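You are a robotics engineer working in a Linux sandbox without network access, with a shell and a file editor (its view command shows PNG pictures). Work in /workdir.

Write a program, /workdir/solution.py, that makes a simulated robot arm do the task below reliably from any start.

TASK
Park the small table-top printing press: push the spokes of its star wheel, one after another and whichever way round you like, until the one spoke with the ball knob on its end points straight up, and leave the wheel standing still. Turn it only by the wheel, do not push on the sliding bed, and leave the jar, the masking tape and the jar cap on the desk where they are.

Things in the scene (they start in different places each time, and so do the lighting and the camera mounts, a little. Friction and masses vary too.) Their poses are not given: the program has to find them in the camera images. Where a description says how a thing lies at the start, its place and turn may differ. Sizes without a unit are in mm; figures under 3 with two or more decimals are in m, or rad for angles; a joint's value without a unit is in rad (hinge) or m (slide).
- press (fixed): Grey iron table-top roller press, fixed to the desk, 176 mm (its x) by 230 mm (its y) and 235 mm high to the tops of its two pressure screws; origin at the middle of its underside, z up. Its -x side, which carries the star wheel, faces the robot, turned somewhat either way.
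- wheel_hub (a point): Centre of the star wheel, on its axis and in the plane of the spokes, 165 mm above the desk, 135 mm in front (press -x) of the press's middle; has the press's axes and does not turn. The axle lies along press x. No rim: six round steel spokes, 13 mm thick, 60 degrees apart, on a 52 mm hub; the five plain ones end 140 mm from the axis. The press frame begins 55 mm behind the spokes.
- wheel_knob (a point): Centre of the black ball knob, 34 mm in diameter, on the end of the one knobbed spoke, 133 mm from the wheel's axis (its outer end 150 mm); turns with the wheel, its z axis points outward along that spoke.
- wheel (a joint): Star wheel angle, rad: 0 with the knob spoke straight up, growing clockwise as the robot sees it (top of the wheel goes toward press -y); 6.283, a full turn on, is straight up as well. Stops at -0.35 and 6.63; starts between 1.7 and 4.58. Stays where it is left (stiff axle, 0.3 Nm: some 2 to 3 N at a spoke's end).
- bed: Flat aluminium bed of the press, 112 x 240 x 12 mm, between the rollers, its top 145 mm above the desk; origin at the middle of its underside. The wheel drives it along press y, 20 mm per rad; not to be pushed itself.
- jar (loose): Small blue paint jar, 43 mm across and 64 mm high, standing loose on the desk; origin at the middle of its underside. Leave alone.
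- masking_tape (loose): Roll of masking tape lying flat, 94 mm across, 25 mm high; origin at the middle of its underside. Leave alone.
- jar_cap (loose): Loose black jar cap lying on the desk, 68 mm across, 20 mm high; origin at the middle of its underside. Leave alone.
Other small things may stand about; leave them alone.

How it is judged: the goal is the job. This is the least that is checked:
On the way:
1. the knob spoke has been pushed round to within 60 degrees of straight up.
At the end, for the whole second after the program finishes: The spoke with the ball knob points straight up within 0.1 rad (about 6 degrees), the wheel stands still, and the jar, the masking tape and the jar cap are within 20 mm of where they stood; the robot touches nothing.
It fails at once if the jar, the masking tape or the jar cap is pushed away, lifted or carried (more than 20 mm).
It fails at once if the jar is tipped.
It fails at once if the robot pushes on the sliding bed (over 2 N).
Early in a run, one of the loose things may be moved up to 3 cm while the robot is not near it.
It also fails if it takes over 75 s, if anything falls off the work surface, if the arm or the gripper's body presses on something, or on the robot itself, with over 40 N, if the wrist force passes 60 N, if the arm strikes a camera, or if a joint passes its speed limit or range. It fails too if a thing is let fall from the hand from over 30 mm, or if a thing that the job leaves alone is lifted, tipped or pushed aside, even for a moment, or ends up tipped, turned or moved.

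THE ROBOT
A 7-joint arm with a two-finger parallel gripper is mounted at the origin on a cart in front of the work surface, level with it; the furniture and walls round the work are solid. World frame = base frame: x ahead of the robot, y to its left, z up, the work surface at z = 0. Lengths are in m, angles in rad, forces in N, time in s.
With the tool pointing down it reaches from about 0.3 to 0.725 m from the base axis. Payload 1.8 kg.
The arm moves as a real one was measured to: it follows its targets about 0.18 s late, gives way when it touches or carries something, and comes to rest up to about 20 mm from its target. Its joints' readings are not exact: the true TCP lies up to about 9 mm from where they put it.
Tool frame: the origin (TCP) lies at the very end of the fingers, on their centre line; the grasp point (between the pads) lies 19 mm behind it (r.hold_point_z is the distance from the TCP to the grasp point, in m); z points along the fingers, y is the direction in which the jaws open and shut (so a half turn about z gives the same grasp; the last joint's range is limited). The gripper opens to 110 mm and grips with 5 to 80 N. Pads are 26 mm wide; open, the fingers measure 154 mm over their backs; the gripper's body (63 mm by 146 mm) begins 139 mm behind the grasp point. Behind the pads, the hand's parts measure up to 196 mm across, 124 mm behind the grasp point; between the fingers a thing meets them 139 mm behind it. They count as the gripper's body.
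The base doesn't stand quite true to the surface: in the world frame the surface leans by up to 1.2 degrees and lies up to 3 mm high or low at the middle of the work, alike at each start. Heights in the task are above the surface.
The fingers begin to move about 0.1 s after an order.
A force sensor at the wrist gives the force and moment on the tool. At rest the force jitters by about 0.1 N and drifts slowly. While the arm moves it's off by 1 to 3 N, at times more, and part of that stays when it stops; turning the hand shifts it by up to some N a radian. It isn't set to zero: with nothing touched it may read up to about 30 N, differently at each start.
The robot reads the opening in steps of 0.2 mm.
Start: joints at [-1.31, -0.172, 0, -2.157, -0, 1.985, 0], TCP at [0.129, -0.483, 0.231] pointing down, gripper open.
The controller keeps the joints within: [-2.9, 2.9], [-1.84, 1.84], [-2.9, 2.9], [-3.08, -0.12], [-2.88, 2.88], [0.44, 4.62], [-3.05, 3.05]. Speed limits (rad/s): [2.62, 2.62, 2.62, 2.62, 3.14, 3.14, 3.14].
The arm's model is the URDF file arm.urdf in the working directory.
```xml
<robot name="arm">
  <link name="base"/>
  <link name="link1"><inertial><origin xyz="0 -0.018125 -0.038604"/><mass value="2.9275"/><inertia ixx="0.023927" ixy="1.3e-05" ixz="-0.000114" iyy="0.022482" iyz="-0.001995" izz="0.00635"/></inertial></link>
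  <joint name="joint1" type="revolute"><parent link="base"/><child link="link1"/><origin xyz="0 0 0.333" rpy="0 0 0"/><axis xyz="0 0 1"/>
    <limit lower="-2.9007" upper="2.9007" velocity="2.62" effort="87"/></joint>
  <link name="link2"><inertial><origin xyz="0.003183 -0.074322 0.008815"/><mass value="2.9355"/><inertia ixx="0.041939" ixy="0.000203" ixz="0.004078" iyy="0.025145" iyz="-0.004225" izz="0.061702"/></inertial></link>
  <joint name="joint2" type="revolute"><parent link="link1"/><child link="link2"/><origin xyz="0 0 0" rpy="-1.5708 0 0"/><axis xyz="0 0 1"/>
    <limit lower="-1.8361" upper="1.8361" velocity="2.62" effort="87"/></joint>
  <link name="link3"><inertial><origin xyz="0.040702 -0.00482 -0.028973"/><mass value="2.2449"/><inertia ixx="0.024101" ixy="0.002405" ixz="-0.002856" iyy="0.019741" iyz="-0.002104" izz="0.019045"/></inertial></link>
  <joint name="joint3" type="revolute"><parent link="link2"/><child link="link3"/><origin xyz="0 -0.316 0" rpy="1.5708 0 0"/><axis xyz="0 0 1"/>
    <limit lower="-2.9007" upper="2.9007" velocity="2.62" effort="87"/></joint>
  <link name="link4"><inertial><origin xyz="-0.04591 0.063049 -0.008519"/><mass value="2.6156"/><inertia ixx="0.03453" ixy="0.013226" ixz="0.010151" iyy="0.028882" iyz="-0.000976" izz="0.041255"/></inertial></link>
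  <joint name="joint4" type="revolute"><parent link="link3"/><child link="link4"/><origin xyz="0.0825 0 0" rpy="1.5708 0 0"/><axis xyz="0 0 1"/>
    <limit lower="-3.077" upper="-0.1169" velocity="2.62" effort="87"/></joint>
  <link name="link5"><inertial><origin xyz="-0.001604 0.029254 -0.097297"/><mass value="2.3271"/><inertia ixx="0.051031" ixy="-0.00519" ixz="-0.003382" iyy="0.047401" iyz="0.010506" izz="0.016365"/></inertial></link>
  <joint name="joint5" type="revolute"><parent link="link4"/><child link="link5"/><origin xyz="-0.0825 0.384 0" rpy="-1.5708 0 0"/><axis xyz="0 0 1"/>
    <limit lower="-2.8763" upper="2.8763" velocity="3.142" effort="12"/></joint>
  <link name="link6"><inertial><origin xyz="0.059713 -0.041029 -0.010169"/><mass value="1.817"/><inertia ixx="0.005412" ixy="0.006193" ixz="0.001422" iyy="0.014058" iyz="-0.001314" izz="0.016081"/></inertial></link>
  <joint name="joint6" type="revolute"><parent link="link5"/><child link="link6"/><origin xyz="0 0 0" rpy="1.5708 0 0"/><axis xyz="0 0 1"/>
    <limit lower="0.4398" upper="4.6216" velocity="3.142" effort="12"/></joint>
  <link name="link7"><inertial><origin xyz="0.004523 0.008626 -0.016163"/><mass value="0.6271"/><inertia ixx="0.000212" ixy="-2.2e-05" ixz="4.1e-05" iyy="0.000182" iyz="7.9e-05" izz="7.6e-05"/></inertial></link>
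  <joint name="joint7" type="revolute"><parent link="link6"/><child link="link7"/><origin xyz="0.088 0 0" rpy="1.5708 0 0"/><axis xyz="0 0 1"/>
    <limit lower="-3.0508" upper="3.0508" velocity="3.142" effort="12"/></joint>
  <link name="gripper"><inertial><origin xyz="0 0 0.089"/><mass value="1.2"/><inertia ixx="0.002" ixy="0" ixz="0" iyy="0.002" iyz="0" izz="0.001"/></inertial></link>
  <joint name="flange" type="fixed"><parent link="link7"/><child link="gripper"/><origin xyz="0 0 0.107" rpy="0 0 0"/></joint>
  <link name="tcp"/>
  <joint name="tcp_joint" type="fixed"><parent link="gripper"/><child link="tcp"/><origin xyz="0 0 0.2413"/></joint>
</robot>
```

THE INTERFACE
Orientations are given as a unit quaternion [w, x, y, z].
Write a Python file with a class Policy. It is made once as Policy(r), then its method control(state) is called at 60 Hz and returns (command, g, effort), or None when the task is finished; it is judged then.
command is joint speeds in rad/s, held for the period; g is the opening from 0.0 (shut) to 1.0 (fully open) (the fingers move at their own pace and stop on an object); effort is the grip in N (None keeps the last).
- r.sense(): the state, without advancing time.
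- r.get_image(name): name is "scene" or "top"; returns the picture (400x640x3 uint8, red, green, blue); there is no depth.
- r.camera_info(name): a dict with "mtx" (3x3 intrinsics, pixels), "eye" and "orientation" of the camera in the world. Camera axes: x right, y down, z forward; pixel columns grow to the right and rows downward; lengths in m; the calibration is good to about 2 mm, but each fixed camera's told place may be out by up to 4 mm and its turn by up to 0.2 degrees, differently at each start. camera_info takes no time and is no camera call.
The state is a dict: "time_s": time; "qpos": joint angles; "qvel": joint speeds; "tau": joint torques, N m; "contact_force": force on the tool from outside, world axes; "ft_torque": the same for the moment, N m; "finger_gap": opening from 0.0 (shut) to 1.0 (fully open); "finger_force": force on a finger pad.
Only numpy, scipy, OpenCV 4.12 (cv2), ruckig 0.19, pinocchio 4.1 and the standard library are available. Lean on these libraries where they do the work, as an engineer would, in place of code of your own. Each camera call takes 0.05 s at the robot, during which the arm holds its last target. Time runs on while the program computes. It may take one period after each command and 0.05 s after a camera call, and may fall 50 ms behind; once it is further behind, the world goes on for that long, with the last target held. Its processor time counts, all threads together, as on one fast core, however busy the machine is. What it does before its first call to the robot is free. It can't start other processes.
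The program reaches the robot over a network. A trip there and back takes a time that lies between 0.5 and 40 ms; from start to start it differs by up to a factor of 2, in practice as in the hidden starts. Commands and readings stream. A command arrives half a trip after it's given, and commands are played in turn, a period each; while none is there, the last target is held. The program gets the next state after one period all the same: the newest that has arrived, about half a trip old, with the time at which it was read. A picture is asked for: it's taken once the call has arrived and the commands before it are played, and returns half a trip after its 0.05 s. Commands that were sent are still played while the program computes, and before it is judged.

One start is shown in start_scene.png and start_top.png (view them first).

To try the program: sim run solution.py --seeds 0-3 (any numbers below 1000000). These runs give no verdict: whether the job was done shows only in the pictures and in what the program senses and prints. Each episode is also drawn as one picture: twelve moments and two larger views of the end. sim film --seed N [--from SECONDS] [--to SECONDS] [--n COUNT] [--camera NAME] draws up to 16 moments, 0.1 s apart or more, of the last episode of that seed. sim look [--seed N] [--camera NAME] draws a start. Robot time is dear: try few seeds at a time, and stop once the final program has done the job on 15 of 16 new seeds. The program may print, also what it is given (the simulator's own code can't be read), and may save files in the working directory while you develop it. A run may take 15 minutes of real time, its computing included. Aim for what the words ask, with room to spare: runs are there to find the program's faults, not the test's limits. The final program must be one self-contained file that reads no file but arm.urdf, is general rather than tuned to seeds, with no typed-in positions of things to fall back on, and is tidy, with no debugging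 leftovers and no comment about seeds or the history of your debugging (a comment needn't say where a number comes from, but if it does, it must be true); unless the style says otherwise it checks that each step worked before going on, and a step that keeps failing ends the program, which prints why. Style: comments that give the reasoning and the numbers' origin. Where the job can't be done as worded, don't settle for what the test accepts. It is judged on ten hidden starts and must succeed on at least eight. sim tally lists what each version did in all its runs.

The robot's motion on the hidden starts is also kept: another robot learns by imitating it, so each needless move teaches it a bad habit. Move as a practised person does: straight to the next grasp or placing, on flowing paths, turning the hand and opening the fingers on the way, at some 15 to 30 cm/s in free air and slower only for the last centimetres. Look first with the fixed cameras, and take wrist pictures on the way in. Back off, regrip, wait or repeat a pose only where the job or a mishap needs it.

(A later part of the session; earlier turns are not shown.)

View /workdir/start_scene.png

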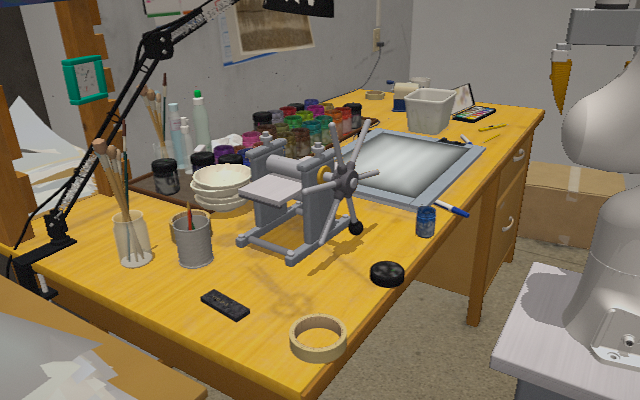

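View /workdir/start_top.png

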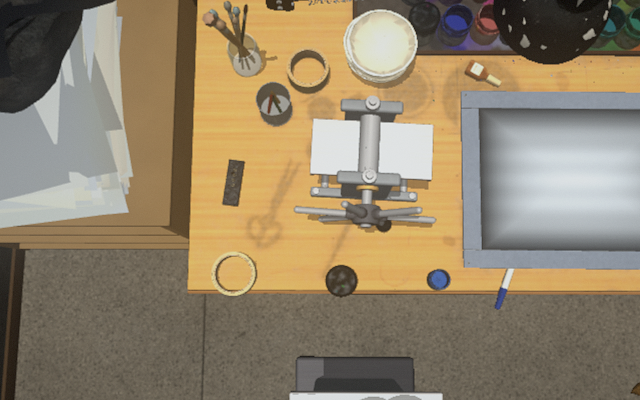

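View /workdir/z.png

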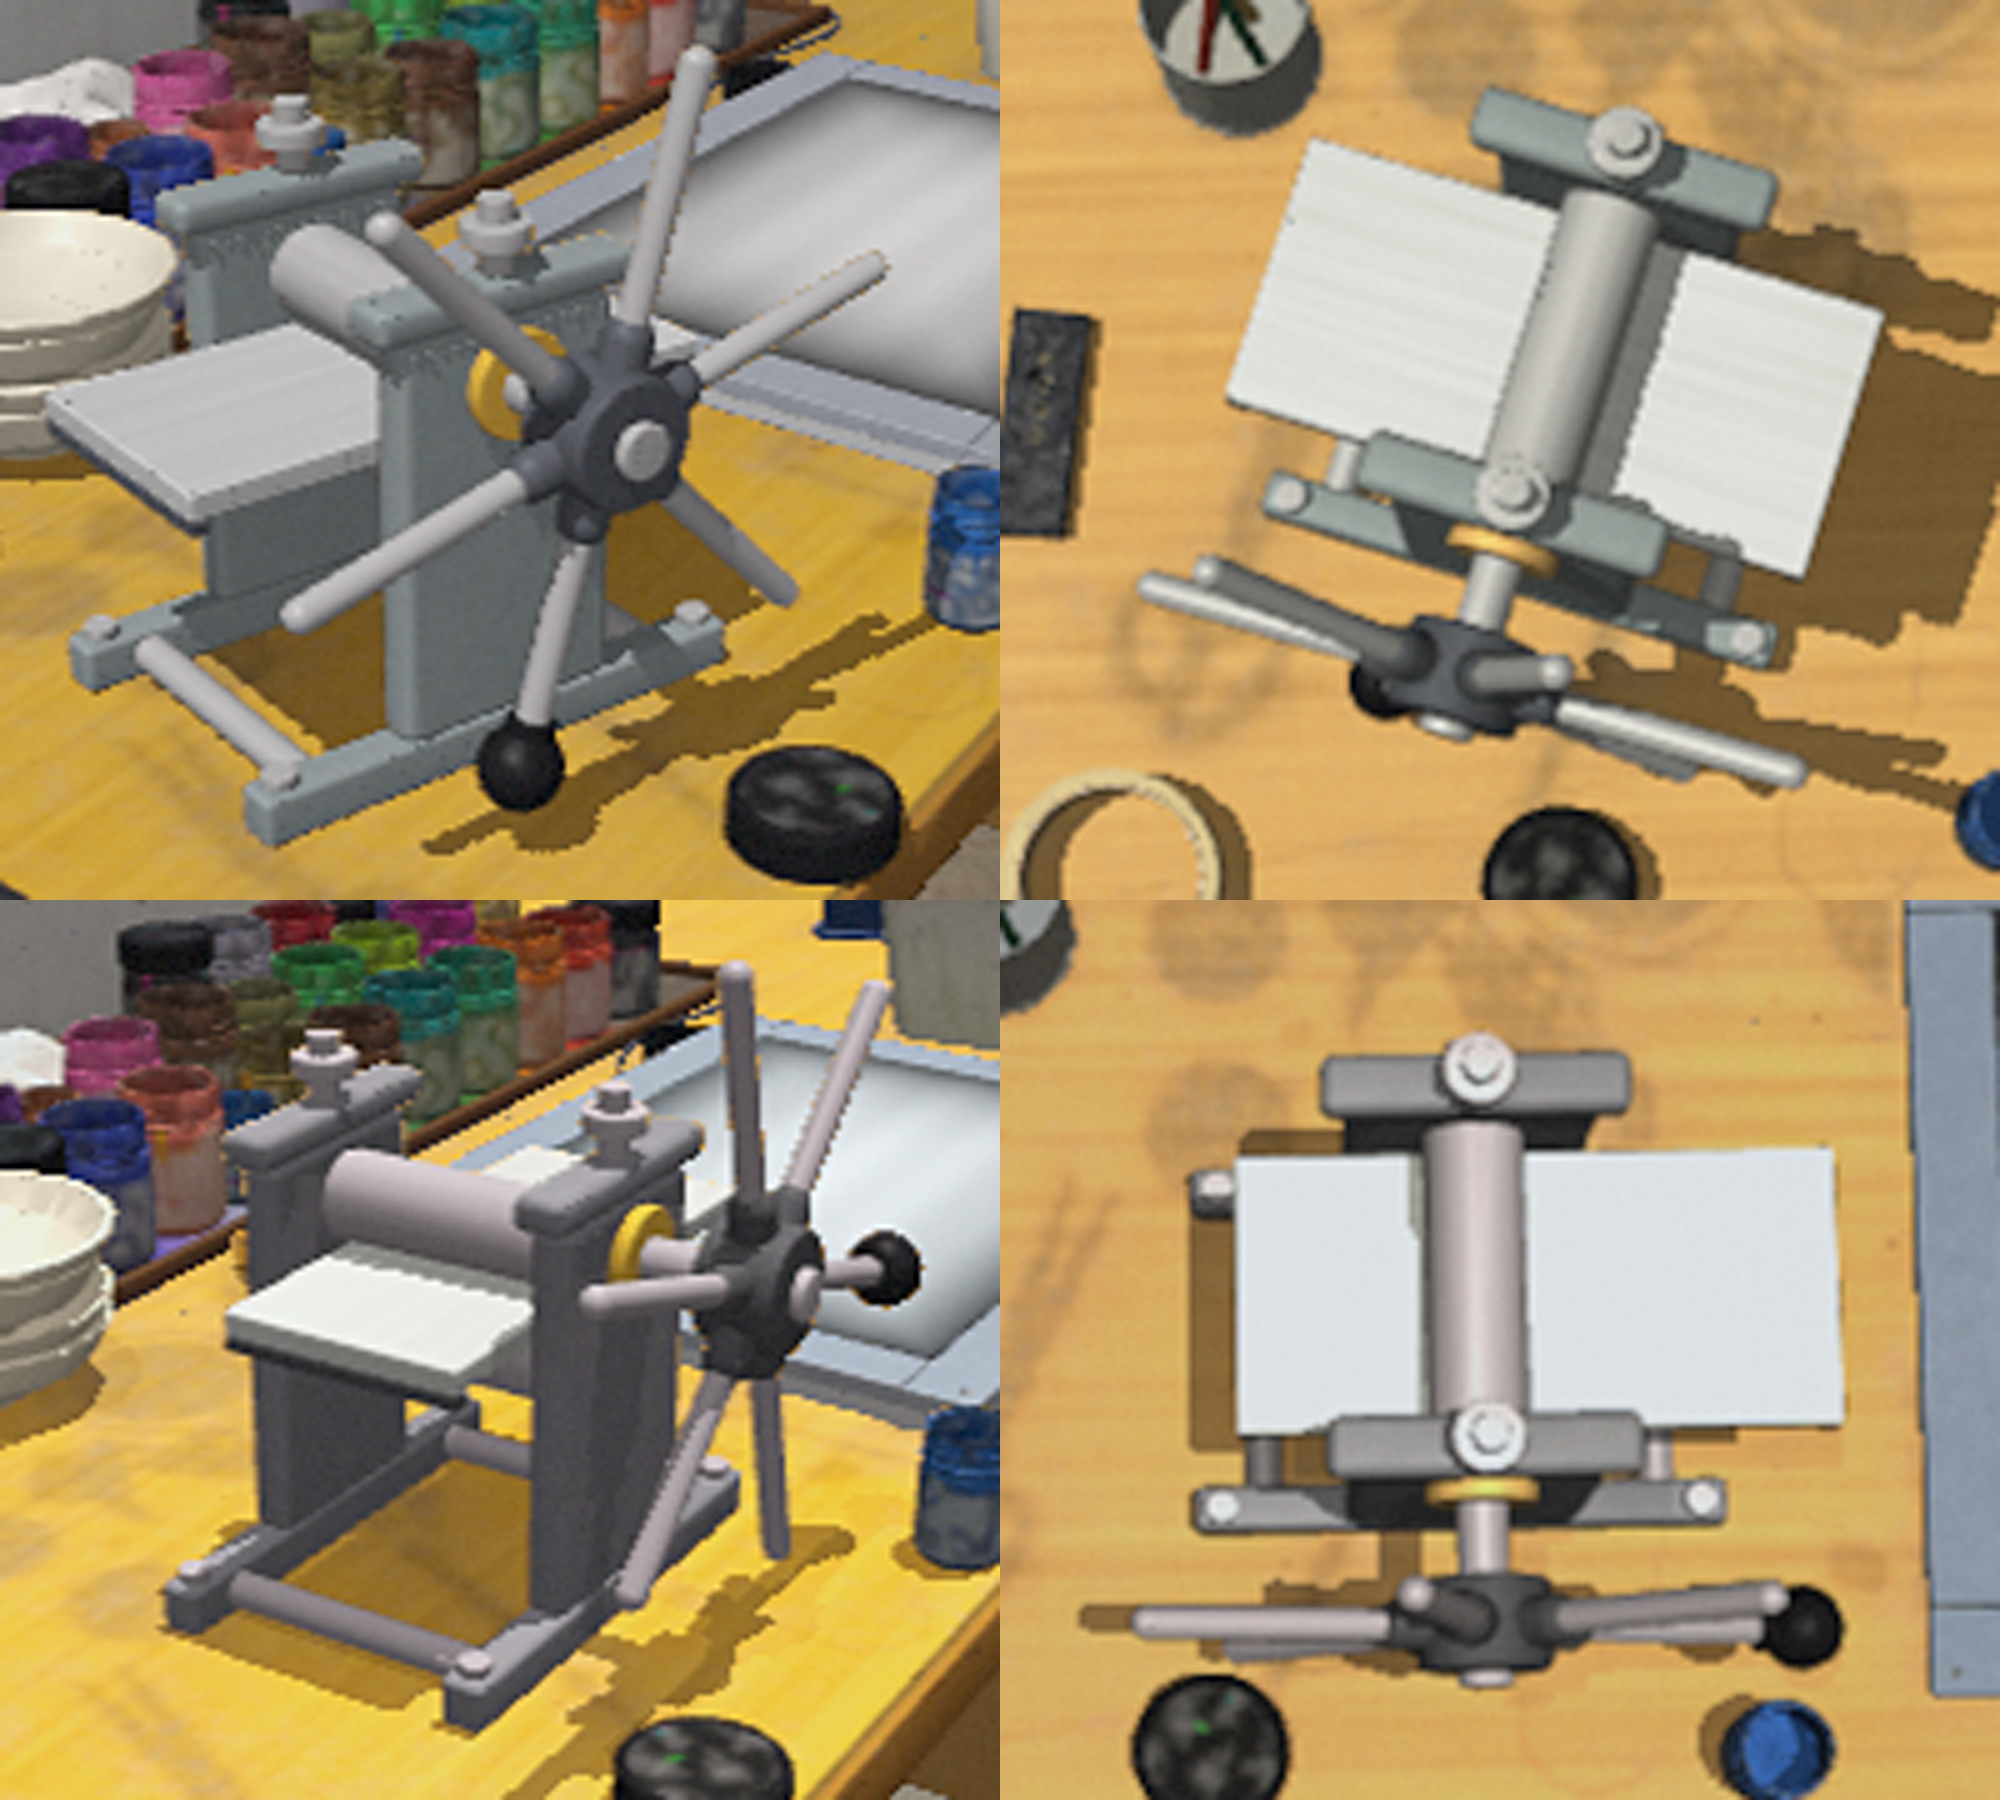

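```bash
cd /workdir; cat > geo0.py <<'E'
import pickle,glob,cv2,numpy as np
from scipy.spatial.transform import Rotation as Rot
fs=sorted(glob.glob('data/s_*.pkl'))
def ray(ci,uv):
    R=Rot.from_quat(ci['orientation'],scalar_first=True).as_matrix()
    d=R@np.linalg.solve(ci['mtx'],[uv[0],uv[1],1]);return ci['eye'],d/np.linalg.norm(d)
def tri(d,a,b):
    A=np.zeros((3,3));B=np.zeros(3)
    for n,uv in(('scene',a),('top',b)):
        e,v=ray(d[n][1],uv);M=np.eye(3)-np.outer(v,v);A+=M;B+=M@e
    return np.linalg.solve(A,B)
d=pickle.load(open(fs[4],'rb'))
S=lambda x,y:(210+(x+.5)/5-.5,110+(y+.5)/5-.5);T=lambda x,y:(220+(x-1000+.5)/5-.5,90+(y+.5)/5-.5)
P={'screwF':((495,192),(1517,492)),'screwB':((290,97),(1628,135)),'bedFL':((193,500),(1226,400)),'bedBL':((45,400),(1312,140)),
'boltL':((280,772),(1291,494)),'boltR':((692,607),(1748,637)),'knob':((521,768),(1388,680)),'capFL':((372,318),(1360,475)),'capBL':((160,195),(1487,90)),'footFL':((275,812),(1262,508)),'nose':((647,450),(1445,733)),'tip':((698,62),(1553,671)),'tip2':((384,228),(1210,571))}
W={k:tri(d,S(*a),T(*b)) for k,(a,b) in P.items()}
o=(W['screwF']+W['screwB'])/2;o[2]=0;x=W['screwB']-W['screwF'];yaw=np.arctan2(x[1],x[0]);print(o,yaw)
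R=Rot.from_euler('z',yaw).as_matrix()
for k in W:print(k,np.round(1000*R.T@(W[k]-o),1))
E
python3 geo0.py
python3 - <<'E'
import pickle,glob,cv2,numpy as np
d=pickle.load(open(sorted(glob.glob('/workdir/data/s_*.pkl'))[0],'rb'))
cv2.imwrite('/workdir/z.png',cv2.resize(d['scene'][0][0:200,480:640,::-1],None,fx=5,fy=5,interpolation=cv2.INTER_CUBIC))
E
```

View /workdir/z.png

```text
[0.58509299 0.05455409 0.        ] -0.3316629010507885
screwF [-70.5   0.  230.5]
screwB [ 70.5   0.  232.6]
bedFL [-54.9 126.5 138.1]
bedBL [ 57.3 126.9 137.9]
boltL [-66.6 104.7  20.4]
boltR [ -67.4 -101.6   21.2]
knob [-132.1   39.3   29.3]
capFL [-76.9  60.4 198.4]
capBL [ 79.9  58.4 201.1]
footFL [-75.8 114.8  11.5]
nose [-158.1    1.6  159.4]
tip [-137.9  -35.7  288.5]
tip2 [-136.    94.1  257.3]
```

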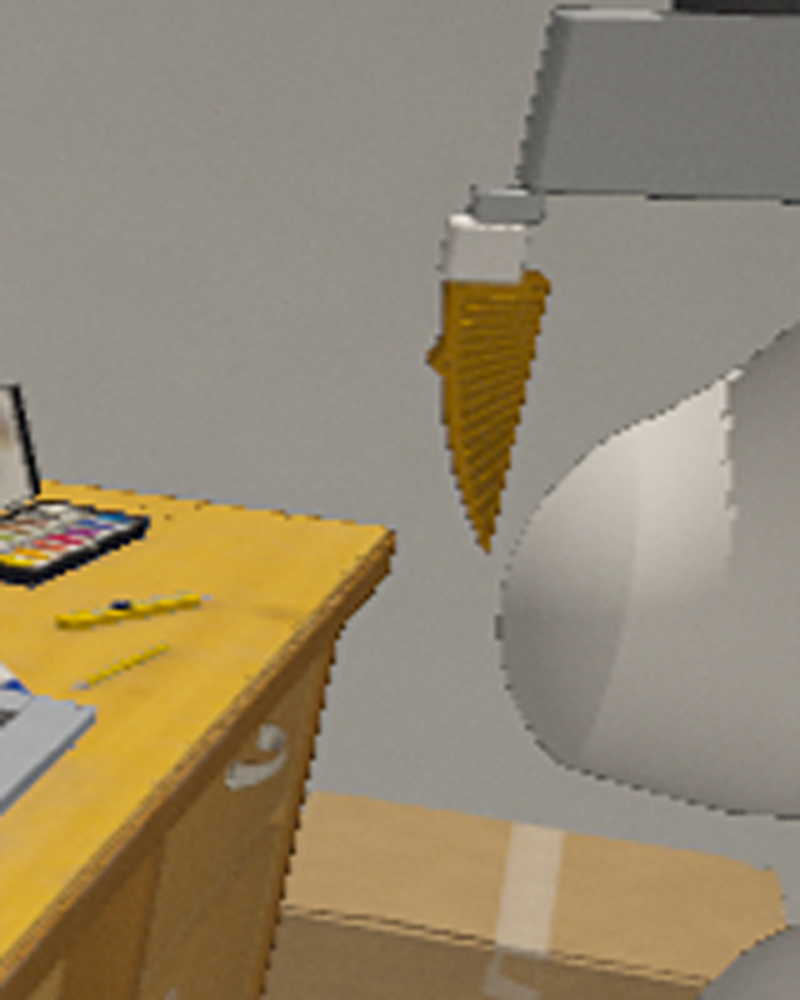

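```bash
cd /workdir; cat > vision.py <<'E'
import cv2
import numpy as np
from scipy.spatial.transform import Rotation

# ---------------------------------------------------------------- the press (m, press frame)
# From the task description.
HUB = np.array([-0.135, 0.0, 0.165])
HUB_R, SPOKE_R, SPOKE_END = 0.026, 0.0065, 0.140
KNOB_R, KNOB_AT = 0.017, 0.133
PITCH = np.pi / 3
BED_HALF, BED_TOP, BED_PER_RAD = np.array([0.056, 0.120, 0.006]), 0.145, 0.020
# Measured in camera pictures. Boxes are (centre, half size), rods (end, end, radius).
SOCKET_END = 0.045
CAPS = [(np.array([x, 0, 0.200]), np.array([0.011, 0.057, 0.006])) for x in (-0.070, 0.070)]
CHEEKS = [(np.array([x, 0, 0.106]), np.array([0.009, 0.050, 0.088])) for x in (-0.070, 0.070)]
FEET = [(np.array([x, 0, 0.009]), np.array([0.009, 0.115, 0.009])) for x in (-0.070, 0.070)]
ROLLER = (np.array([-0.055, 0, 0.165]), np.array([0.055, 0, 0.165]), 0.019)
AXLE = (np.array([-0.116, 0, 0.165]), np.array([-0.090, 0, 0.165]), 0.009)


def unit(v):
    return v / np.linalg.norm(v, axis=-1, keepdims=True)


def radial(angle):
    """Press-frame direction of a spoke that is `angle` clockwise from straight up."""
    angle = np.asarray(angle, float)
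    return np.stack([np.zeros_like(angle), -np.sin(angle), np.cos(angle)], -1)


def bed_box(angle):
    """The bed is centred at half a turn (seen in the pictures) and runs to +y as the angle grows."""
    return np.array([0, BED_PER_RAD * (angle - np.pi), BED_TOP - BED_HALF[2]]), BED_HALF


class View:
    """One picture with its calibration."""

    def __init__(self, image, info):
        self.image = image
        self.K = np.asarray(info["mtx"], float)
        self.eye = np.asarray(info["eye"], float)
        self.R = Rotation.from_quat(info["orientation"], scalar_first=True).as_matrix()
        # The square root evens out the contrast of lit and shaded parts.
        self.tone = cv2.GaussianBlur(np.sqrt(image.astype(np.float32)) * 16, (0, 0), 0.6)

    def project(self, points):
        c = (points - self.eye) @ self.R @ self.K.T
        return c[..., :2] / c[..., 2:]

    def sample(self, uv):
        flat = uv.reshape(-1, uv.shape[-2], 2).astype(np.float32)
        out = cv2.remap(self.tone, flat, None, cv2.INTER_LINEAR, borderMode=cv2.BORDER_REPLICATE)
        return out.reshape(uv.shape[:-1] + (3,))

    def contrast(self, uv, normal):
        """Colour step across a 1.5 px span along `normal`."""
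        return np.linalg.norm(self.sample(uv + 0.75 * normal) - self.sample(uv - 0.75 * normal), axis=-1)


def rod_outline(a, b, radius, eye, n):
    """Points and tangents on the two sides of rods a-b (any leading shape) as seen from `eye`."""
    axis = unit(b - a)[..., None, :]
    line = a[..., None, :] + np.linspace(0, 1, n)[:, None] * (b - a)[..., None, :]
    side = radius * unit(np.cross(axis, line - eye))
    points = np.concatenate([line + side, line - side], -2)
    return points, np.broadcast_to(axis, points.shape)


def ball_outline(centre, radius, eye, toward, turns):
    """Points and tangents on the outline of balls, at the angles `turns` from the direction `toward`."""
    sight = unit(centre - eye)
    v = unit(np.cross(sight, toward))[..., None, :]
    u = np.cross(v, sight[..., None, :])
    c, s = np.cos(turns)[:, None], np.sin(turns)[:, None]
    return centre[..., None, :] + radius * (c * u + s * v), c * v - s * u


def box_outline(centre, half, eye, step=0.008):
    """Points and tangents on those edges of a box that part a seen face from a hidden one."""
    points, tangents = [], []
    for k in range(3):
        i, j = (k + 1) % 3, (k + 2) % 3
        along = np.arange(-half[k] + step, half[k] - step / 2, step)
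        for si in (-1, 1):
            for sj in (-1, 1):
                if (si * (eye[i] - centre[i]) > half[i]) != (sj * (eye[j] - centre[j]) > half[j]):
                    p = np.zeros((len(along), 3))
                    p[:, k], p[:, i], p[:, j] = along, si * half[i], sj * half[j]
                    points.append(centre + p)
                    tangents.append(np.tile(np.eye(3)[k], (len(along), 1)))
    return np.concatenate(points), np.concatenate(tangents)


def wheel_outline(angles, eye):
    """Outline of spokes, tips and knob for each knob angle: points and tangents, (angles, n, 3)."""
    out = radial(np.asarray(angles)[:, None] + PITCH * np.arange(6))
    knob, plain = out[:, :1], out[:, 1:]
    parts = [rod_outline(HUB + (SOCKET_END + 0.006) * plain, HUB + (SPOKE_END - SPOKE_R) * plain, SPOKE_R, eye, 10),
             rod_outline(HUB + (SOCKET_END + 0.006) * knob, HUB + (KNOB_AT - KNOB_R - 0.004) * knob, SPOKE_R, eye, 8),
             ball_outline(HUB + (SPOKE_END - SPOKE_R) * plain, SPOKE_R, eye, plain, np.linspace(-0.8, 0.8, 3)),
             ball_outline(HUB + KNOB_AT * knob, KNOB_R, eye, knob, np.linspace(-2.5, 2.5, 20))]
    return [np.concatenate([part[i].reshape(len(out), -1, 3) for part in parts], 1) for i in (0, 1)]


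def wheel_rods(angle):
    out = radial(angle + PITCH * np.arange(6))
    knob = HUB + KNOB_AT * out[0]
    return ([(HUB, HUB + (SPOKE_END - SPOKE_R) * d, SPOKE_R) for d in out]
            + [(HUB, HUB + (SOCKET_END - 0.008) * d, 0.010) for d in out] + [(knob, knob + 1e-4, KNOB_R)])


def in_sight(points, eye, boxes, rods):
    """Which points no box or rod hides. Bodies are shrunk by 1 mm so that they spare their own outline."""
    ray = unit(eye - points)
    seen = np.ones(points.shape[:-1], bool)
    for centre, half in boxes:
        t1, t2 = (centre - half + 0.001 - points) / ray, (centre + half - 0.001 - points) / ray
        seen &= np.maximum(np.minimum(t1, t2).max(-1), 0) > np.maximum(t1, t2).min(-1)
    for a, b, radius in rods:
        d, w = b - a, points - a
        rd, rw = ray @ d, (ray * w).sum(-1)
        near = np.clip((w @ d - rd * rw) / (d @ d - rd ** 2 + 1e-15), 0, 1)[..., None] * d - w
        miss = near - np.maximum((near * ray).sum(-1), 0)[..., None] * ray
        seen &= (miss ** 2).sum(-1) > (radius - 0.001) ** 2
    return seen


class Press:
    """The press's pose and wheel angle, fitted to the edges in both fixed cameras."""

    # State: x, y, z, roll, pitch, yaw, wheel angle, then a pixel shift for each camera, which takes up
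    # its calibration error (4 mm and 0.2 degrees are some 2 px each). SPREAD is how far z, the lean and
    # the shifts may be from zero; the rest is free.
    SPREAD = np.array([np.inf, np.inf, 0.003, 0.012, 0.012, np.inf, np.inf, 1.5, 1.5, 1.5, 1.5])
    ANGLE = 6

    def __init__(self, views):
        self.state = np.zeros(11)
        self.state[[0, 1, 5]] = self.search_top(views[1])
        self.state[self.ANGLE] = np.pi
        for reach in (6, 4, 3, 2):
            self.refine(views, reach, wheel=False)
        self.state[self.ANGLE] = self.search_angle(views, np.arange(1.5, 4.8, 0.03))
        for reach in (4, 3, 2, 2, 1.5):
            self.support = self.refine(views, reach, wheel=True)

    @property
    def angle(self):
        return self.state[self.ANGLE]

    @property
    def R(self):
        return Rotation.from_euler("xyz", self.state[3:6]).as_matrix()

    def to_world(self, points):
        return points @ self.R.T + self.state[:3]

    def to_press(self, points):
        return (points - self.state[:3]) @ self.R

    def pixels(self, view, index, points, tangents):
        """Where outline points fall in a picture, and the outline's normal there."""
        uv = view.project(self.to_world(points))
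        along = unit(view.project(self.to_world(points + 1e-3 * tangents)) - uv)
        return uv + self.state[7 + 2 * index:9 + 2 * index], along[..., ::-1] * [1, -1]

    @staticmethod
    def search_top(view):
        """Coarse x, y, yaw: the press's grey plan, with coloured desk round it, sought over the arm's reach."""
        cell, x0, y0, size = 0.004, 0.15, -0.55, (275, 210)
        xs, ys = x0 + cell * np.arange(size[1]), y0 + cell * np.arange(size[0])
        plane = np.stack(np.broadcast_arrays(xs[:, None], ys[None, :], HUB[2]), -1)
        colour = view.sample(view.project(plane))
        grey = np.clip(1.5 - 10 * np.ptp(colour, axis=-1) / (colour.max(-1) + 20), 0, 1).astype(np.float32)
        span = 50
        gx, gy = cell * np.mgrid[-span:span + 1, -span:span + 1]
        best = (-np.inf,)
        for yaw in np.radians(np.arange(-48, 49, 4)):
            x, y = np.cos(yaw) * gx + np.sin(yaw) * gy, np.abs(np.cos(yaw) * gy - np.sin(yaw) * gx)
            # Only what is so at every wheel angle counts: the bed's middle, the caps, axle, hub and spoke line.
            body = (np.abs(x) < 0.054) & (y < 0.088) | (np.abs(x) < 0.082) & (y < 0.055)
            wheel = (x < -0.08) & (x > -0.15) & (y < 0.009) | (np.abs(x - HUB[0]) < 0.007) & (y < 0.115)
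            desk = ((np.abs(x + 0.112) < 0.008) | (np.abs(x + 0.168) < 0.012)) & (y > 0.035) & (y < 0.115)
            beyond = (x > 0.064) & (x < 0.10) & (y > 0.066) & (y < 0.11) | (np.abs(x) < 0.05) & (np.abs(y - 0.17) < 0.015)
            plan = sum(sign * m / m.sum() for sign, m in ((1.5, body), (1, wheel), (-1, desk), (-1, beyond)))
            _, score, _, (col, row) = cv2.minMaxLoc(cv2.matchTemplate(grey, plan.astype(np.float32), cv2.TM_CCORR))
            best = max(best, (score, xs[row + span], ys[col + span], yaw))
        return best[1:]

    def search_angle(self, views, angles, hand=()):
        """The angle among `angles` at which the wheel's outline lies on edges and the knob on something black."""
        score = np.zeros(len(angles))
        for index, view in enumerate(views):
            eye = self.to_press(view.eye)
            points, tangents = wheel_outline(angles, eye)
            uv, normal = self.pixels(view, index, points, tangents)
            edge = np.max([view.contrast(uv + d * normal, normal) for d in (-1, 0, 1)], 0)
            seen = in_sight(points, eye, [], hand)
            score += np.where(seen, np.minimum(edge, 40) / 40, 0.6).mean(1)
            out = radial(angles)
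            disc = ball_outline(HUB + KNOB_AT * out, 0.7 * KNOB_R, eye, out, np.arange(8) * np.pi / 4)
            black = np.clip((150 - view.sample(self.pixels(view, index, *disc)[0]).max(-1)) / 30, 0, 1)
            score += 0.3 * np.where(in_sight(disc[0], eye, [], hand), black, 0.5).mean(1)
            ends = np.array([[x, y, BED_TOP] for y in (-1, 1) for x in np.linspace(-0.045, 0.045, 8)])
            ends = ends * [1, BED_HALF[1], 1] + np.outer(BED_PER_RAD * (angles - np.pi), [0, 1, 0])[:, None]
            uv, normal = self.pixels(view, index, ends, np.array([1.0, 0, 0]))
            score += 0.3 * np.minimum(view.contrast(uv, normal) / 60, 1).mean(1)
        self.scores = score
        return angles[np.argmax(score)]

    def outline(self, eye, wheel, hand):
        """Seen outline points, their tangents, and how they move with the wheel angle."""
        bed = bed_box(self.angle)
        fixed = [box_outline(*box, eye) for box in CAPS + CHEEKS + FEET]
        fixed += [rod_outline(*ROLLER, eye, 10), rod_outline(*AXLE, eye, 4)]
        parts = [(p, t, np.zeros_like(p)) for p, t in fixed]
        p, t = box_outline(*bed, eye)
        rods = [(HUB - [0.002, 0, 0], HUB + [0.002, 0, 0], HUB_R), (ROLLER[0] * [0.7, 1, 1], ROLLER[1] * [0.7, 1, 1], ROLLER[2]), *hand]
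        if wheel:
            parts.append((p, t, np.tile([0, BED_PER_RAD, 0], (len(p), 1))))
            p, t = (a[0] for a in wheel_outline([self.angle], eye))
            parts.append((p, t, np.cross([1, 0, 0], p - HUB)))
            rods += wheel_rods(self.angle)
        else:
            sides = (t[:, 1] > 0.5) & (np.abs(p[:, 1]) < 0.09)
            parts.append((p[sides], t[sides], np.zeros_like(p[sides])))
        p, t, turn = (np.concatenate(a) for a in zip(*parts))
        seen = in_sight(p, eye, CAPS + CHEEKS + FEET + [bed], rods)
        return p[seen], t[seen], turn[seen]

    def refine(self, views, reach, wheel, hand=(), free=slice(None)):
        """One robust Gauss-Newton step onto the strongest edges within `reach` px.

        Returns the share of the wheel's outline that has an edge within a pixel."""
        rows, errors, weights, on_wheel = [], [], [], []
        offsets = np.arange(-reach, reach + 0.01, 0.25)
        self.dbg = []
        for index, view in enumerate(views):
            p, t, turn = self.outline(self.to_press(view.eye), wheel, hand)
            uv, normal = self.pixels(view, index, p, t)
            edge = view.contrast(uv[:, None] + offsets[:, None] * normal[:, None], normal[:, None])
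            pick = np.argmax(edge * np.exp(-0.5 * (offsets / reach) ** 2), 1)
            strength = edge[np.arange(len(p)), pick]
            world = self.to_world(p)
            base = view.project(world)
            moves = [*np.eye(3), *(np.cross(a, world - self.state[:3]) for a in (self.R[:, 0], self.R[:, 1], [0, 0, 1])), turn @ self.R.T]
            J = np.zeros((len(p), 11))
            for k, move in enumerate(moves):
                J[:, k] = ((view.project(world + 1e-4 * move) - base) * normal).sum(1) / 1e-4
            J[:, 7 + 2 * index:9 + 2 * index] = normal
            rows.append(J)
            errors.append(offsets[pick])
            weights.append(np.clip((strength - 8) / 25, 0, 1))
            on_wheel.append(np.abs(turn[:, 2]) > 0)
            self.dbg.append((p, t, uv, normal, offsets[pick], weights[-1]))
        J, error, weight, on_wheel = (np.concatenate(a) for a in (rows, errors, weights, on_wheel))
        prior = 1 / self.SPREAD[free] ** 2
        step = np.zeros(len(prior))
        for _ in range(5):
            w = weight / (1 + ((error - J[:, free] @ step) / (0.35 * reach)) ** 2)
            A = J[:, free].T * w
            step = np.linalg.solve(A @ J[:, free] + np.diag(prior + 1e-6), A @ error - prior * self.state[free])
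        self.state[free] += step
        return np.mean(((np.abs(error) <= 1) & (weight > 0.3))[on_wheel]) if wheel else 0.0
E
cat > tv.py <<'E'
import pickle,glob,cv2,numpy as np,time,sys
from vision import *
cv2.setNumThreads(1)
np.set_printoptions(precision=3,suppress=True,linewidth=200)
fs=sorted(glob.glob('data/s_*.pkl'))
out=[[],[]];S=[]
for f in fs:
    d=pickle.load(open(f,'rb'))
    t=time.process_time()
    V=[View(*d[n]) for n in('scene','top')]
    P=Press(V);t=time.process_time()-t
    an=np.arange(1.5,4.8,0.03);sc=P.scores;b=an[sc.argmax()]
    print('%.2fs'%t,P.state,'sup %.2f'%P.support,'hub',P.to_world(HUB),'margin %.2f d %.2f'%(sc.max()-sc[abs(an-b)>.3].max(),b-P.angle),np.array(P.search_top(V[1]))-P.state[[0,1,5]])
    S.append(P.state)
    for i,v in enumerate(V):
        c=v.project(P.to_world(np.array([-.05,0,.15]))).astype(int);x0,y0=c[0]-110,max(c[1]-110,0)
        im=cv2.resize(v.image[y0:y0+220,x0:x0+220,::-1],None,fx=3,fy=3,interpolation=cv2.INTER_CUBIC)
        for u in P.dbg[i][2]:
            cv2.circle(im,tuple(np.round(((u-[x0,y0]+.5)*3-.5)*16).astype(int)),16,(0,0,255),-1,cv2.LINE_AA,4)
        out[i].append(im)
print(np.mean(S,0),np.std(S,0))
for i in(0,1):
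    ims=[cv2.resize(a,None,fx=.75,fy=.75,interpolation=cv2.INTER_AREA) for a in out[i][:16]]
    cv2.imwrite('fit%d.png'%i,np.vstack([np.hstack(ims[k:k+4]) for k in range(0,16,4)]))
cv2.imwrite('z.png',np.vstack([np.hstack(out[i][3:6]) for i in (0,1)]))
E
OMP_NUM_THREADS=1 python3 tv.py
```

View /workdir/z.png

```text
0.23s [ 0.608  0.146 -0.003 -0.001 -0.015  0.145  2.594 -0.391 -0.408 -3.909  2.398] sup 0.91 hub [0.472 0.127 0.16 ] margin 0.93 d 0.02 [-0.006  0.008 -0.005]
0.19s [ 0.562  0.029 -0.001 -0.004 -0.012 -0.231  4.047  2.221  0.016 -1.578 -1.114] sup 0.81 hub [0.428 0.06  0.163] margin 0.83 d 0.00 [0.    0.005 0.021]
0.17s [ 0.598  0.005  0.001 -0.007 -0.012  0.35   1.966 -0.505 -1.274  0.339  0.694] sup 0.98 hub [ 0.469 -0.041  0.164] margin 0.62 d 0.01 [-0.004  0.001 -0.001]
0.18s [ 0.627  0.101 -0.001 -0.006 -0.008  0.323  3.449 -1.103 -1.99  -1.249  1.731] sup 0.93 hub [0.498 0.058 0.163] margin 0.99 d 0.00 [-0.005  0.005  0.026]
0.18s [ 0.589  0.053 -0.002 -0.001 -0.017 -0.334  3.431  0.79   1.375 -1.055 -0.348] sup 0.93 hub [0.459 0.098 0.161] margin 0.96 d 0.02 [-0.003  0.001 -0.015]
0.17s [ 0.567 -0.011 -0.002 -0.006 -0.012  0.002  1.859 -1.398 -1.673 -2.144  2.048] sup 0.95 hub [ 0.43  -0.011  0.162] margin 0.81 d 0.00 [-0.005  0.005 -0.002]
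0.17s [ 0.591  0.034  0.    -0.003 -0.016 -0.069  4.541 -0.549 -1.088 -1.489  1.465] sup 0.90 hub [0.454 0.044 0.163] margin 1.02 d 0.02 [-0.005  0.004 -0.001]
0.18s [ 0.567  0.074  0.    -0.004 -0.013  0.295  4.2   -0.472 -1.498 -0.698  1.546] sup 0.95 hub [0.436 0.034 0.164] margin 0.66 d 0.00 [-0.005  0.    -0.016]
0.18s [ 0.606  0.096 -0.001 -0.007 -0.012  0.262  2.564  0.886  0.148 -1.749 -0.286] sup 0.93 hub [0.473 0.062 0.162] margin 0.81 d 0.02 [-0.004  0.006  0.018]
0.19s [ 0.613  0.077 -0.002 -0.007 -0.016  0.117  3.765  1.624 -0.428 -2.354 -1.148] sup 0.95 hub [0.476 0.062 0.161] margin 0.85 d -0.02 [-0.003 -0.003  0.023]
0.18s [ 0.682 -0.001  0.    -0.001 -0.014  0.102  3.174  0.588 -1.546 -1.491  0.448] sup 0.91 hub [ 0.545 -0.015  0.163] margin 0.69 d 0.01 [-0.008  0.007  0.037]
0.16s [ 0.58  -0.    -0.003 -0.005 -0.014 -0.127  2.129 -0.289 -1.393 -2.001  1.879] sup 0.94 hub [0.443 0.018 0.16 ] margin 0.66 d 0.00 [-0.01   0.006 -0.013]
0.19s [ 0.566  0.026 -0.001 -0.005 -0.016  0.054  2.71   0.575 -1.15  -3.27   0.509] sup 0.93 hub [0.429 0.019 0.162] margin 0.87 d 0.02 [-0.004  0.012  0.016]
0.20s [ 0.599  0.137 -0.    -0.008 -0.016  0.06   1.927  0.908 -0.826 -2.081 -0.436] sup 0.95 hub [0.462 0.13  0.163] margin 0.98 d -0.01 [-0.001  0.009  0.01 ]
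0.17s [ 0.594  0.128 -0.001 -0.001 -0.015  0.489  3.533  0.208 -1.361 -1.596  1.109] sup 0.94 hub [0.473 0.063 0.162] margin 0.71 d -0.02 [-0.004  0.002 -0.   ]
0.17s [ 0.592  0.064 -0.003 -0.002 -0.014  0.16   3.343  1.899 -0.578 -3.201  0.721] sup 0.90 hub [0.456 0.042 0.16 ] margin 0.72 d 0.02 [-0.002  0.002 -0.02 ]
[ 0.596  0.06  -0.001 -0.004 -0.014  0.1    3.077  0.312 -0.855 -1.845  0.701] [0.028 0.05  0.001 0.003 0.002 0.213 0.827 1.023 0.826 1.    1.084]
```

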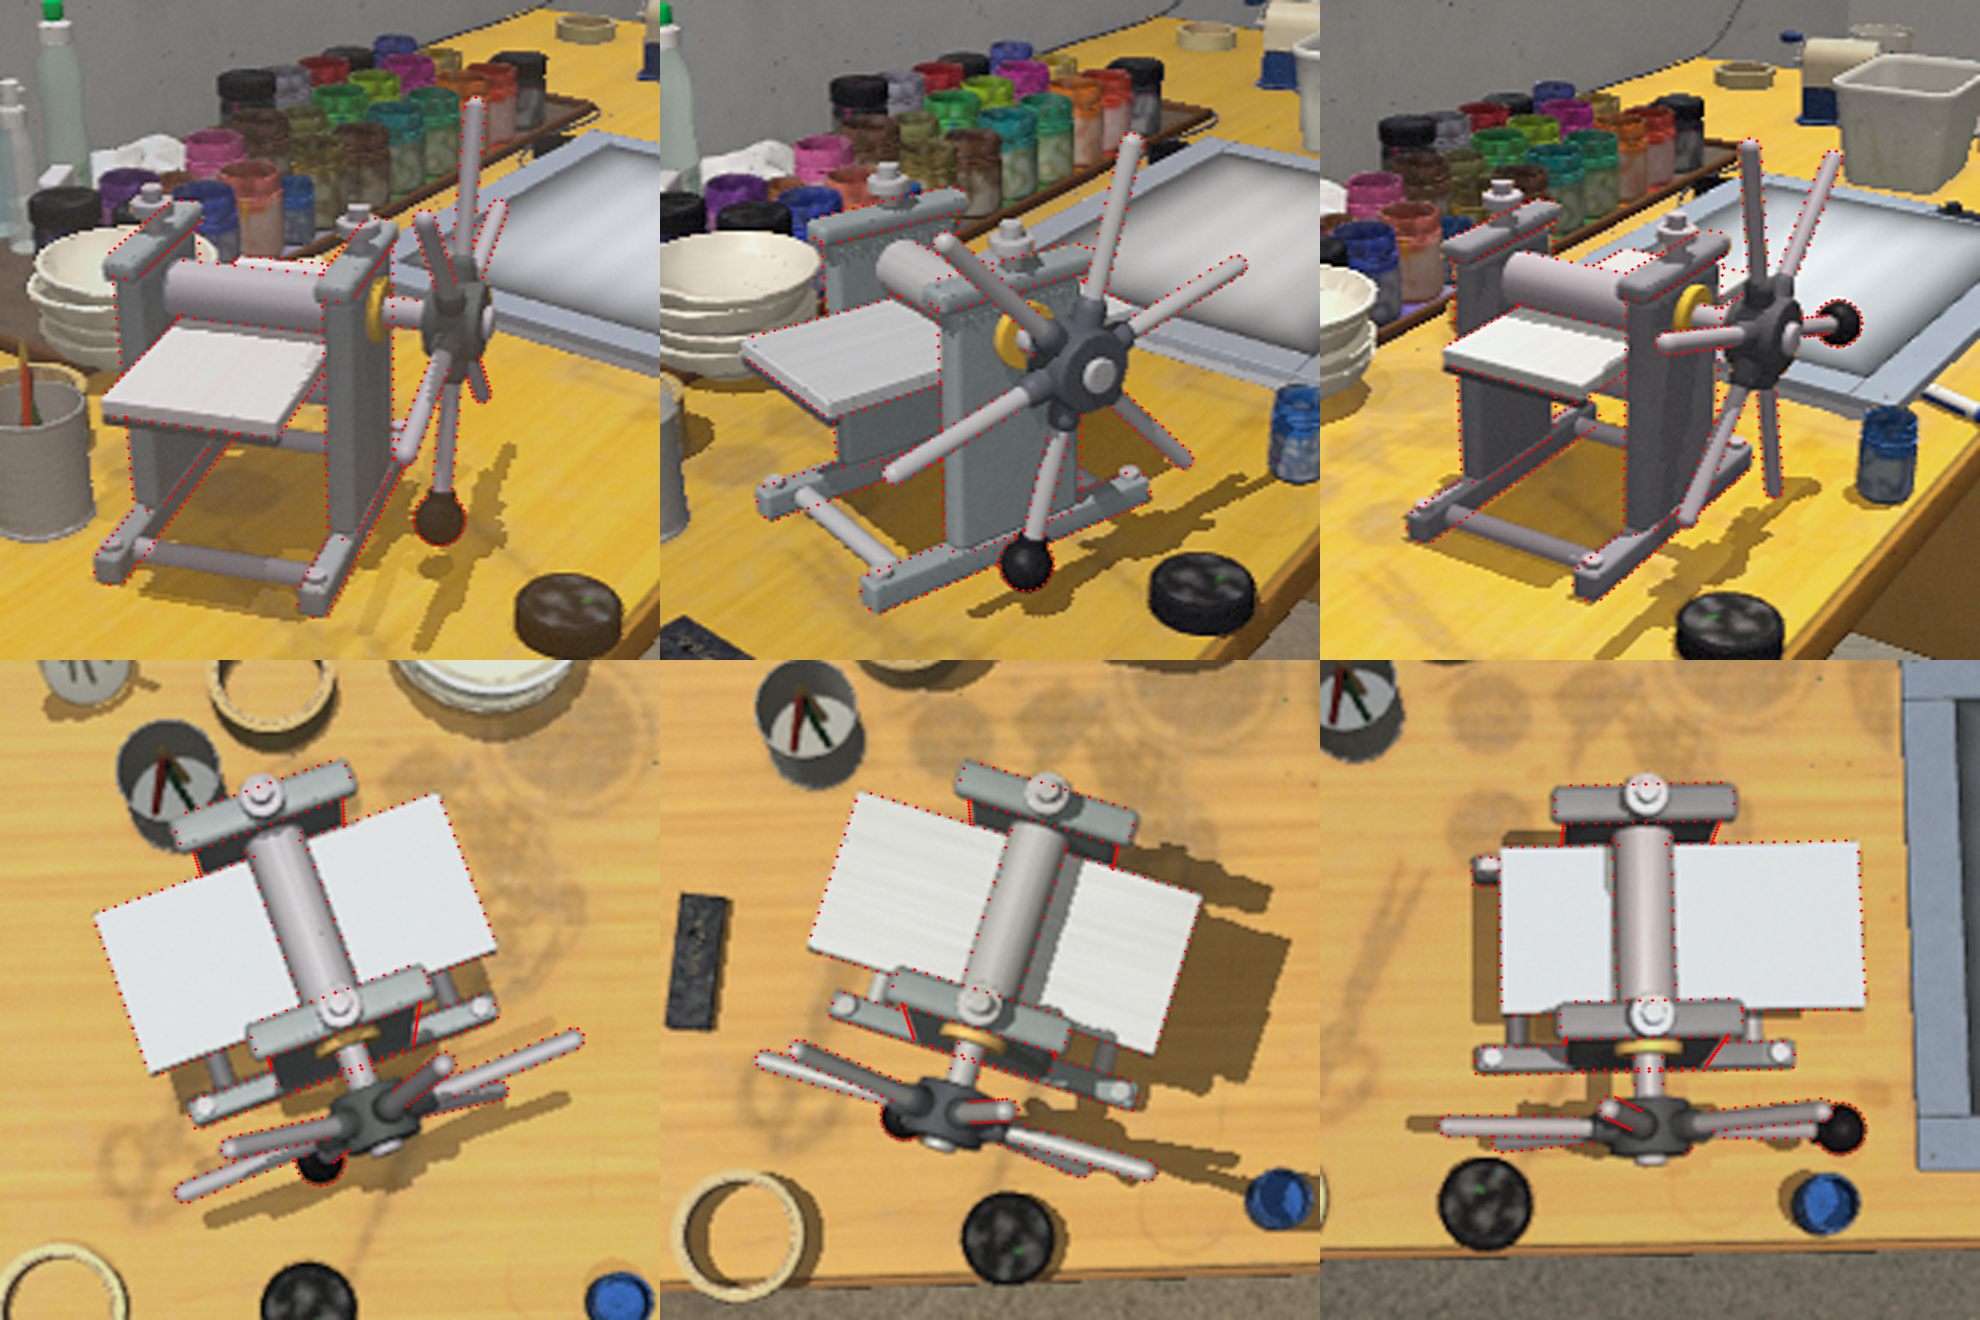

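```bash
cd /workdir; cat > dims.py <<'E'
import pickle,glob,cv2,numpy as np,vision
from vision import *
from scipy.optimize import minimize
fs=sorted(glob.glob('data/s_*.pkl'))
VS=[[View(*pickle.load(open(f,'rb'))[n]) for n in('scene','top')] for f in fs]
cur={'CAPS':[70,197,11,57,6],'CHEEKS':[70,106,9,50,88],'FEET':[70,9,9,115,9]}
def mk(v): v=np.array(v)/1000; return [(np.array([s*v[0],0,v[1]]),v[2:]) for s in(-1,1)]
for it in range(2):
    for k in cur: getattr(vision,k)[:]=mk(cur[k])
    PS=[Press(V) for V in VS]
    print(np.round(np.mean([P.state for P in PS],0),4),np.mean([P.support for P in PS]))
    for k in cur:
        def cost(v):
            tot=[]
            for P,V in zip(PS,VS):
                for i,vw in enumerate(V):
                    eye=P.to_press(vw.eye)
                    for b in mk(v):
                        p,t=box_outline(*b,eye)
                        s=in_sight(p,eye,[x for kk in cur if kk!=k for x in mk(cur[kk])]+mk(v)+[bed_box(P.angle)],[])
                        if s.sum(): tot.append(np.minimum(vw.contrast(*P.pixels(vw,i,p[s],t[s])),80))
            return -np.concatenate(tot).mean()
        v=np.array(cur[k],float);c=cost(v)
        for rep in range(3):
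            for j in range(5):
                if k=='CHEEKS' and j in(1,4):continue
                for d in(-1,1,-.5,.5):
                    w=v.copy();w[j]+=d;cw=cost(w)
                    if cw<c:v,c=w,cw
        cur[k]=list(v);print(k,v,c)
E
OMP_NUM_THREADS=1 python3 dims.py
cat > iktest.py <<'E'
import numpy as np,pinocchio as pin
from scipy.spatial.transform import Rotation as Rot
m=pin.buildModelFromUrdf('arm.urdf');d=m.createData();f=m.getFrameId('tcp')
np.set_printoptions(precision=2,suppress=True,linewidth=200)
q0=np.array([-1.31,-0.172,0,-2.157,0,1.985,0]);pin.framesForwardKinematics(m,d,q0);print(d.oMf[f])
def ik(p,R):
    q=np.array([0,-.3,0,-2.4,0,2.3,0.]);qn=q.copy()
    for i in range(200):
        J=pin.computeFrameJacobian(m,d,q,f,pin.LOCAL_WORLD_ALIGNED);T=d.oMf[f]
        e=np.r_[p-T.translation,pin.log3(R@T.rotation.T)];Ji=np.linalg.pinv(J)
        q=q+.5*Ji@e+.1*(np.eye(7)-Ji@J)@(qn-q)
    return q,np.linalg.norm(e)
for hub,yaw in(((.42,0,.165),0),((.42,.06,.165),-.35),((.43,-.04,.165),.45),((.55,0,.165),0)):
  for tilt in(20,30,40,50):
    for y,z in((0,.11),(-.10,.06),(.1,.06)):
        Rz=Rot.from_euler('z',yaw).as_matrix()
        R=Rz@Rot.from_euler('y',-tilt,degrees=True).as_matrix()@np.diag([1,-1,-1.])
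        print(hub,yaw,tilt,y,*ik(hub+Rz@[.01,y,z],R))
E
python3 iktest.py
```

```text
[ 5.9560e-01  6.1100e-02 -3.0000e-04 -5.0000e-03 -1.3900e-02  9.9800e-02
  3.0783e+00  3.6130e-01 -9.6660e-01 -1.1268e+00  3.6210e-01] 0.9266820472759296
CAPS [ 70.  198.   10.5  59.5   6.5] -32.533897
CHEEKS [ 70.  106.    8.5  48.5  88. ] -35.044796
FEET [ 70.5  10.    9.5 114.    9.5] -41.349293
[ 5.9520e-01  6.1500e-02  2.0000e-04 -3.1000e-03 -1.4000e-02  1.0020e-01
  3.0760e+00  8.8600e-02 -6.2400e-01 -1.0849e+00  1.3660e-01] 0.9264904101897838
CAPS [ 70.  198.5  10.5  59.5   6.5] -33.081013
CHEEKS [ 70.  106.    7.5  49.   88. ] -42.43112
FEET [ 70.5  10.5   9.5 114.    9.5] -41.381165
  R =
    0.257851    -0.966185  6.99325e-06
   -0.966185    -0.257851  1.86633e-06
-6.81122e-14 -7.23801e-06           -1
  p =  0.128911 -0.483023  0.231136

(0.42, 0, 0.165) 0 20 0 [-0.   -0.77 -0.   -2.67 -0.    2.24 -0.  ] 2.3045613435709365e-16
(0.42, 0, 0.165) 0 20 -0.1 [-0.1  -0.69 -0.19 -2.74 -0.04  2.39 -0.23] 3.6352659768469663e-16
(0.42, 0, 0.165) 0 20 0.1 [ 0.1  -0.69  0.19 -2.74  0.04  2.39  0.23] 1.434119415925007e-16
(0.42, 0, 0.165) 0 30 0 [-0.   -0.95 -0.   -2.86 -0.    2.44 -0.  ] 8.200261790364043e-17
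(0.42, 0, 0.165) 0 30 -0.1 [-0.1  -0.85 -0.23 -2.93 -0.04  2.6  -0.27] 5.82669626357346e-16
(0.42, 0, 0.165) 0 30 0.1 [ 0.1  -0.85  0.23 -2.93  0.04  2.6   0.27] 4.812190456515801e-16
(0.42, 0, 0.165) 0 40 0 [-0.   -1.13 -0.   -3.06 -0.    2.63 -0.  ] 8.758569635116532e-17
(0.42, 0, 0.165) 0 40 -0.1 [-0.11 -0.97 -0.31 -3.1  -0.05  2.81 -0.34] 2.6167631254240045e-16
(0.42, 0, 0.165) 0 40 0.1 [ 0.11 -0.97  0.31 -3.1   0.05  2.81  0.34] 3.8261377643749245e-16
(0.42, 0, 0.165) 0 50 0 [-0.   -1.28 -0.   -3.25 -0.    2.83 -0.  ] 4.732926117668201e-16
(0.42, 0, 0.165) 0 50 -0.1 [-0.11 -1.05 -0.45 -3.26 -0.08  3.06 -0.43] 5.493033063193322e-16
(0.42, 0, 0.165) 0 50 0.1 [ 0.11 -1.05  0.45 -3.26  0.08  3.06  0.43] 2.7009894584472634e-16
(0.42, 0.06, 0.165) -0.35 20 0 [-0.05 -0.73  0.26 -2.61  0.    2.2   0.53] 2.630340288000507e-16
(0.42, 0.06, 0.165) -0.35 20 -0.1 [-0.13 -0.86  0.11 -2.84 -0.02  2.31  0.32] 1.7727037042580441e-16
(0.42, 0.06, 0.165) -0.35 20 0.1 [-0.01 -0.49  0.44 -2.54 -0.05  2.35  0.79] 4.535240883100039e-16
(0.42, 0.06, 0.165) -0.35 30 0 [-0.06 -0.9   0.36 -2.78 -0.01  2.37  0.59] 3.8966538608665434e-16
(0.42, 0.06, 0.165) -0.35 30 -0.1 [-0.13 -1.06  0.18 -3.02 -0.02  2.47  0.36] 4.758873628171472e-16
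(0.42, 0.06, 0.165) -0.35 30 0.1 [-0.1  -0.63  0.6  -2.68 -0.06  2.51  0.87] 3.81288689923146e-16
(0.42, 0.06, 0.165) -0.35 40 0 [-0.06 -1.05  0.47 -2.94 -0.01  2.52  0.67] 3.4054737144041393e-16
(0.42, 0.06, 0.165) -0.35 40 -0.1 [-0.11 -1.25  0.27 -3.2  -0.01  2.61  0.43] 4.879752258761848e-16
(0.42, 0.06, 0.165) -0.35 40 0.1 [-0.2  -0.78  0.81 -2.81 -0.01  2.67  0.93] 2.9391934936159175e-16
(0.42, 0.06, 0.165) -0.35 50 0 [-0.05 -1.19  0.62 -3.08  0.01  2.68  0.78] 2.1919707073430035e-16
(0.42, 0.06, 0.165) -0.35 50 -0.1 [-0.02 -1.47  0.4  -3.38 -0.02  2.71  0.56] 4.738688433951937e-16
(0.42, 0.06, 0.165) -0.35 50 0.1 [-0.27 -0.94  1.04 -2.91  0.09  2.81  1.01] 4.633307482308865e-16
(0.43, -0.04, 0.165) 0.45 20 0 [ 0.1  -0.7  -0.27 -2.59  0.02  2.2  -0.6 ] 3.137251711928469e-16
(0.43, -0.04, 0.165) 0.45 20 -0.1 [ 0.05 -0.43 -0.42 -2.49  0.11  2.34 -0.87] 1.2297444595322049e-16
(0.43, -0.04, 0.165) 0.45 20 0.1 [ 0.18 -0.85 -0.13 -2.83  0.04  2.31 -0.39] 4.4077489434200497e-16
(0.43, -0.04, 0.165) 0.45 30 0 [ 0.12 -0.85 -0.38 -2.75  0.03  2.36 -0.66] 3.145786580232256e-16
(0.43, -0.04, 0.165) 0.45 30 -0.1 [ 0.18 -0.57 -0.62 -2.63  0.13  2.5  -0.96] 7.203830676670777e-16
(0.43, -0.04, 0.165) 0.45 30 0.1 [ 0.19 -1.03 -0.22 -3.01  0.03  2.47 -0.44] 7.566312768855719e-16
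(0.43, -0.04, 0.165) 0.45 40 0 [ 0.14 -1.   -0.51 -2.9   0.03  2.52 -0.74] 1.949211243684991e-16
(0.43, -0.04, 0.165) 0.45 40 -0.1 [ 0.31 -0.74 -0.86 -2.75  0.04  2.66 -1.  ] 2.5020317566880907e-16
(0.43, -0.04, 0.165) 0.45 40 0.1 [ 0.16 -1.22 -0.33 -3.18  0.02  2.61 -0.52] 1.2398381154091616e-15
(0.43, -0.04, 0.165) 0.45 50 0 [ 0.15 -1.14 -0.68 -3.04  0.01  2.67 -0.84] 2.374142666110087e-16
(0.43, -0.04, 0.165) 0.45 50 -0.1 [ 0.4  -0.92 -1.1  -2.85 -0.08  2.79 -1.05] 3.1013593781875743e-16
(0.43, -0.04, 0.165) 0.45 50 0.1 [ 0.08 -1.4  -0.48 -3.34  0.02  2.72 -0.66] 3.908052490653968e-16
(0.55, 0, 0.165) 0 20 0 [-0.   -0.33 -0.   -2.34 -0.    2.35  0.  ] 2.0430243369426278e-16
(0.55, 0, 0.165) 0 20 -0.1 [-0.05 -0.26 -0.15 -2.39  0.05  2.48 -0.24] 5.005038254475554e-16
(0.55, 0, 0.165) 0 20 0.1 [ 0.05 -0.26  0.15 -2.39 -0.05  2.48  0.24] 5.274807446881476e-16
(0.55, 0, 0.165) 0 30 0 [-0.   -0.45 -0.   -2.55 -0.    2.62  0.  ] 1.8604565343000814e-16
(0.55, 0, 0.165) 0 30 -0.1 [ 0.01 -0.36 -0.22 -2.59  0.09  2.75 -0.29] 2.533173797336901e-16
(0.55, 0, 0.165) 0 30 0.1 [-0.01 -0.36  0.22 -2.59 -0.09  2.75  0.29] 2.6932412445209513e-16
(0.55, 0, 0.165) 0 40 0 [-0.   -0.53 -0.   -2.74 -0.    2.91 -0.  ] 2.0436343765421723e-16
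(0.55, 0, 0.165) 0 40 -0.1 [ 0.16 -0.43 -0.39 -2.77  0.06  3.05 -0.32] 1.7597359872291174e-16
(0.55, 0, 0.165) 0 40 0.1 [-0.16 -0.43  0.39 -2.77 -0.06  3.05  0.32] 1.4243385282267596e-16
(0.55, 0, 0.165) 0 50 0 [-0.   -0.54  0.   -2.9  -0.    3.23 -0.  ] 2.622378912447273e-16
(0.55, 0, 0.165) 0 50 -0.1 [ 0.32 -0.43 -0.66 -2.9  -0.21  3.39 -0.17] 6.234500899289577e-17
(0.55, 0, 0.165) 0 50 0.1 [-0.32 -0.43  0.66 -2.9   0.21  3.39  0.17] 6.697718161258831e-16
```

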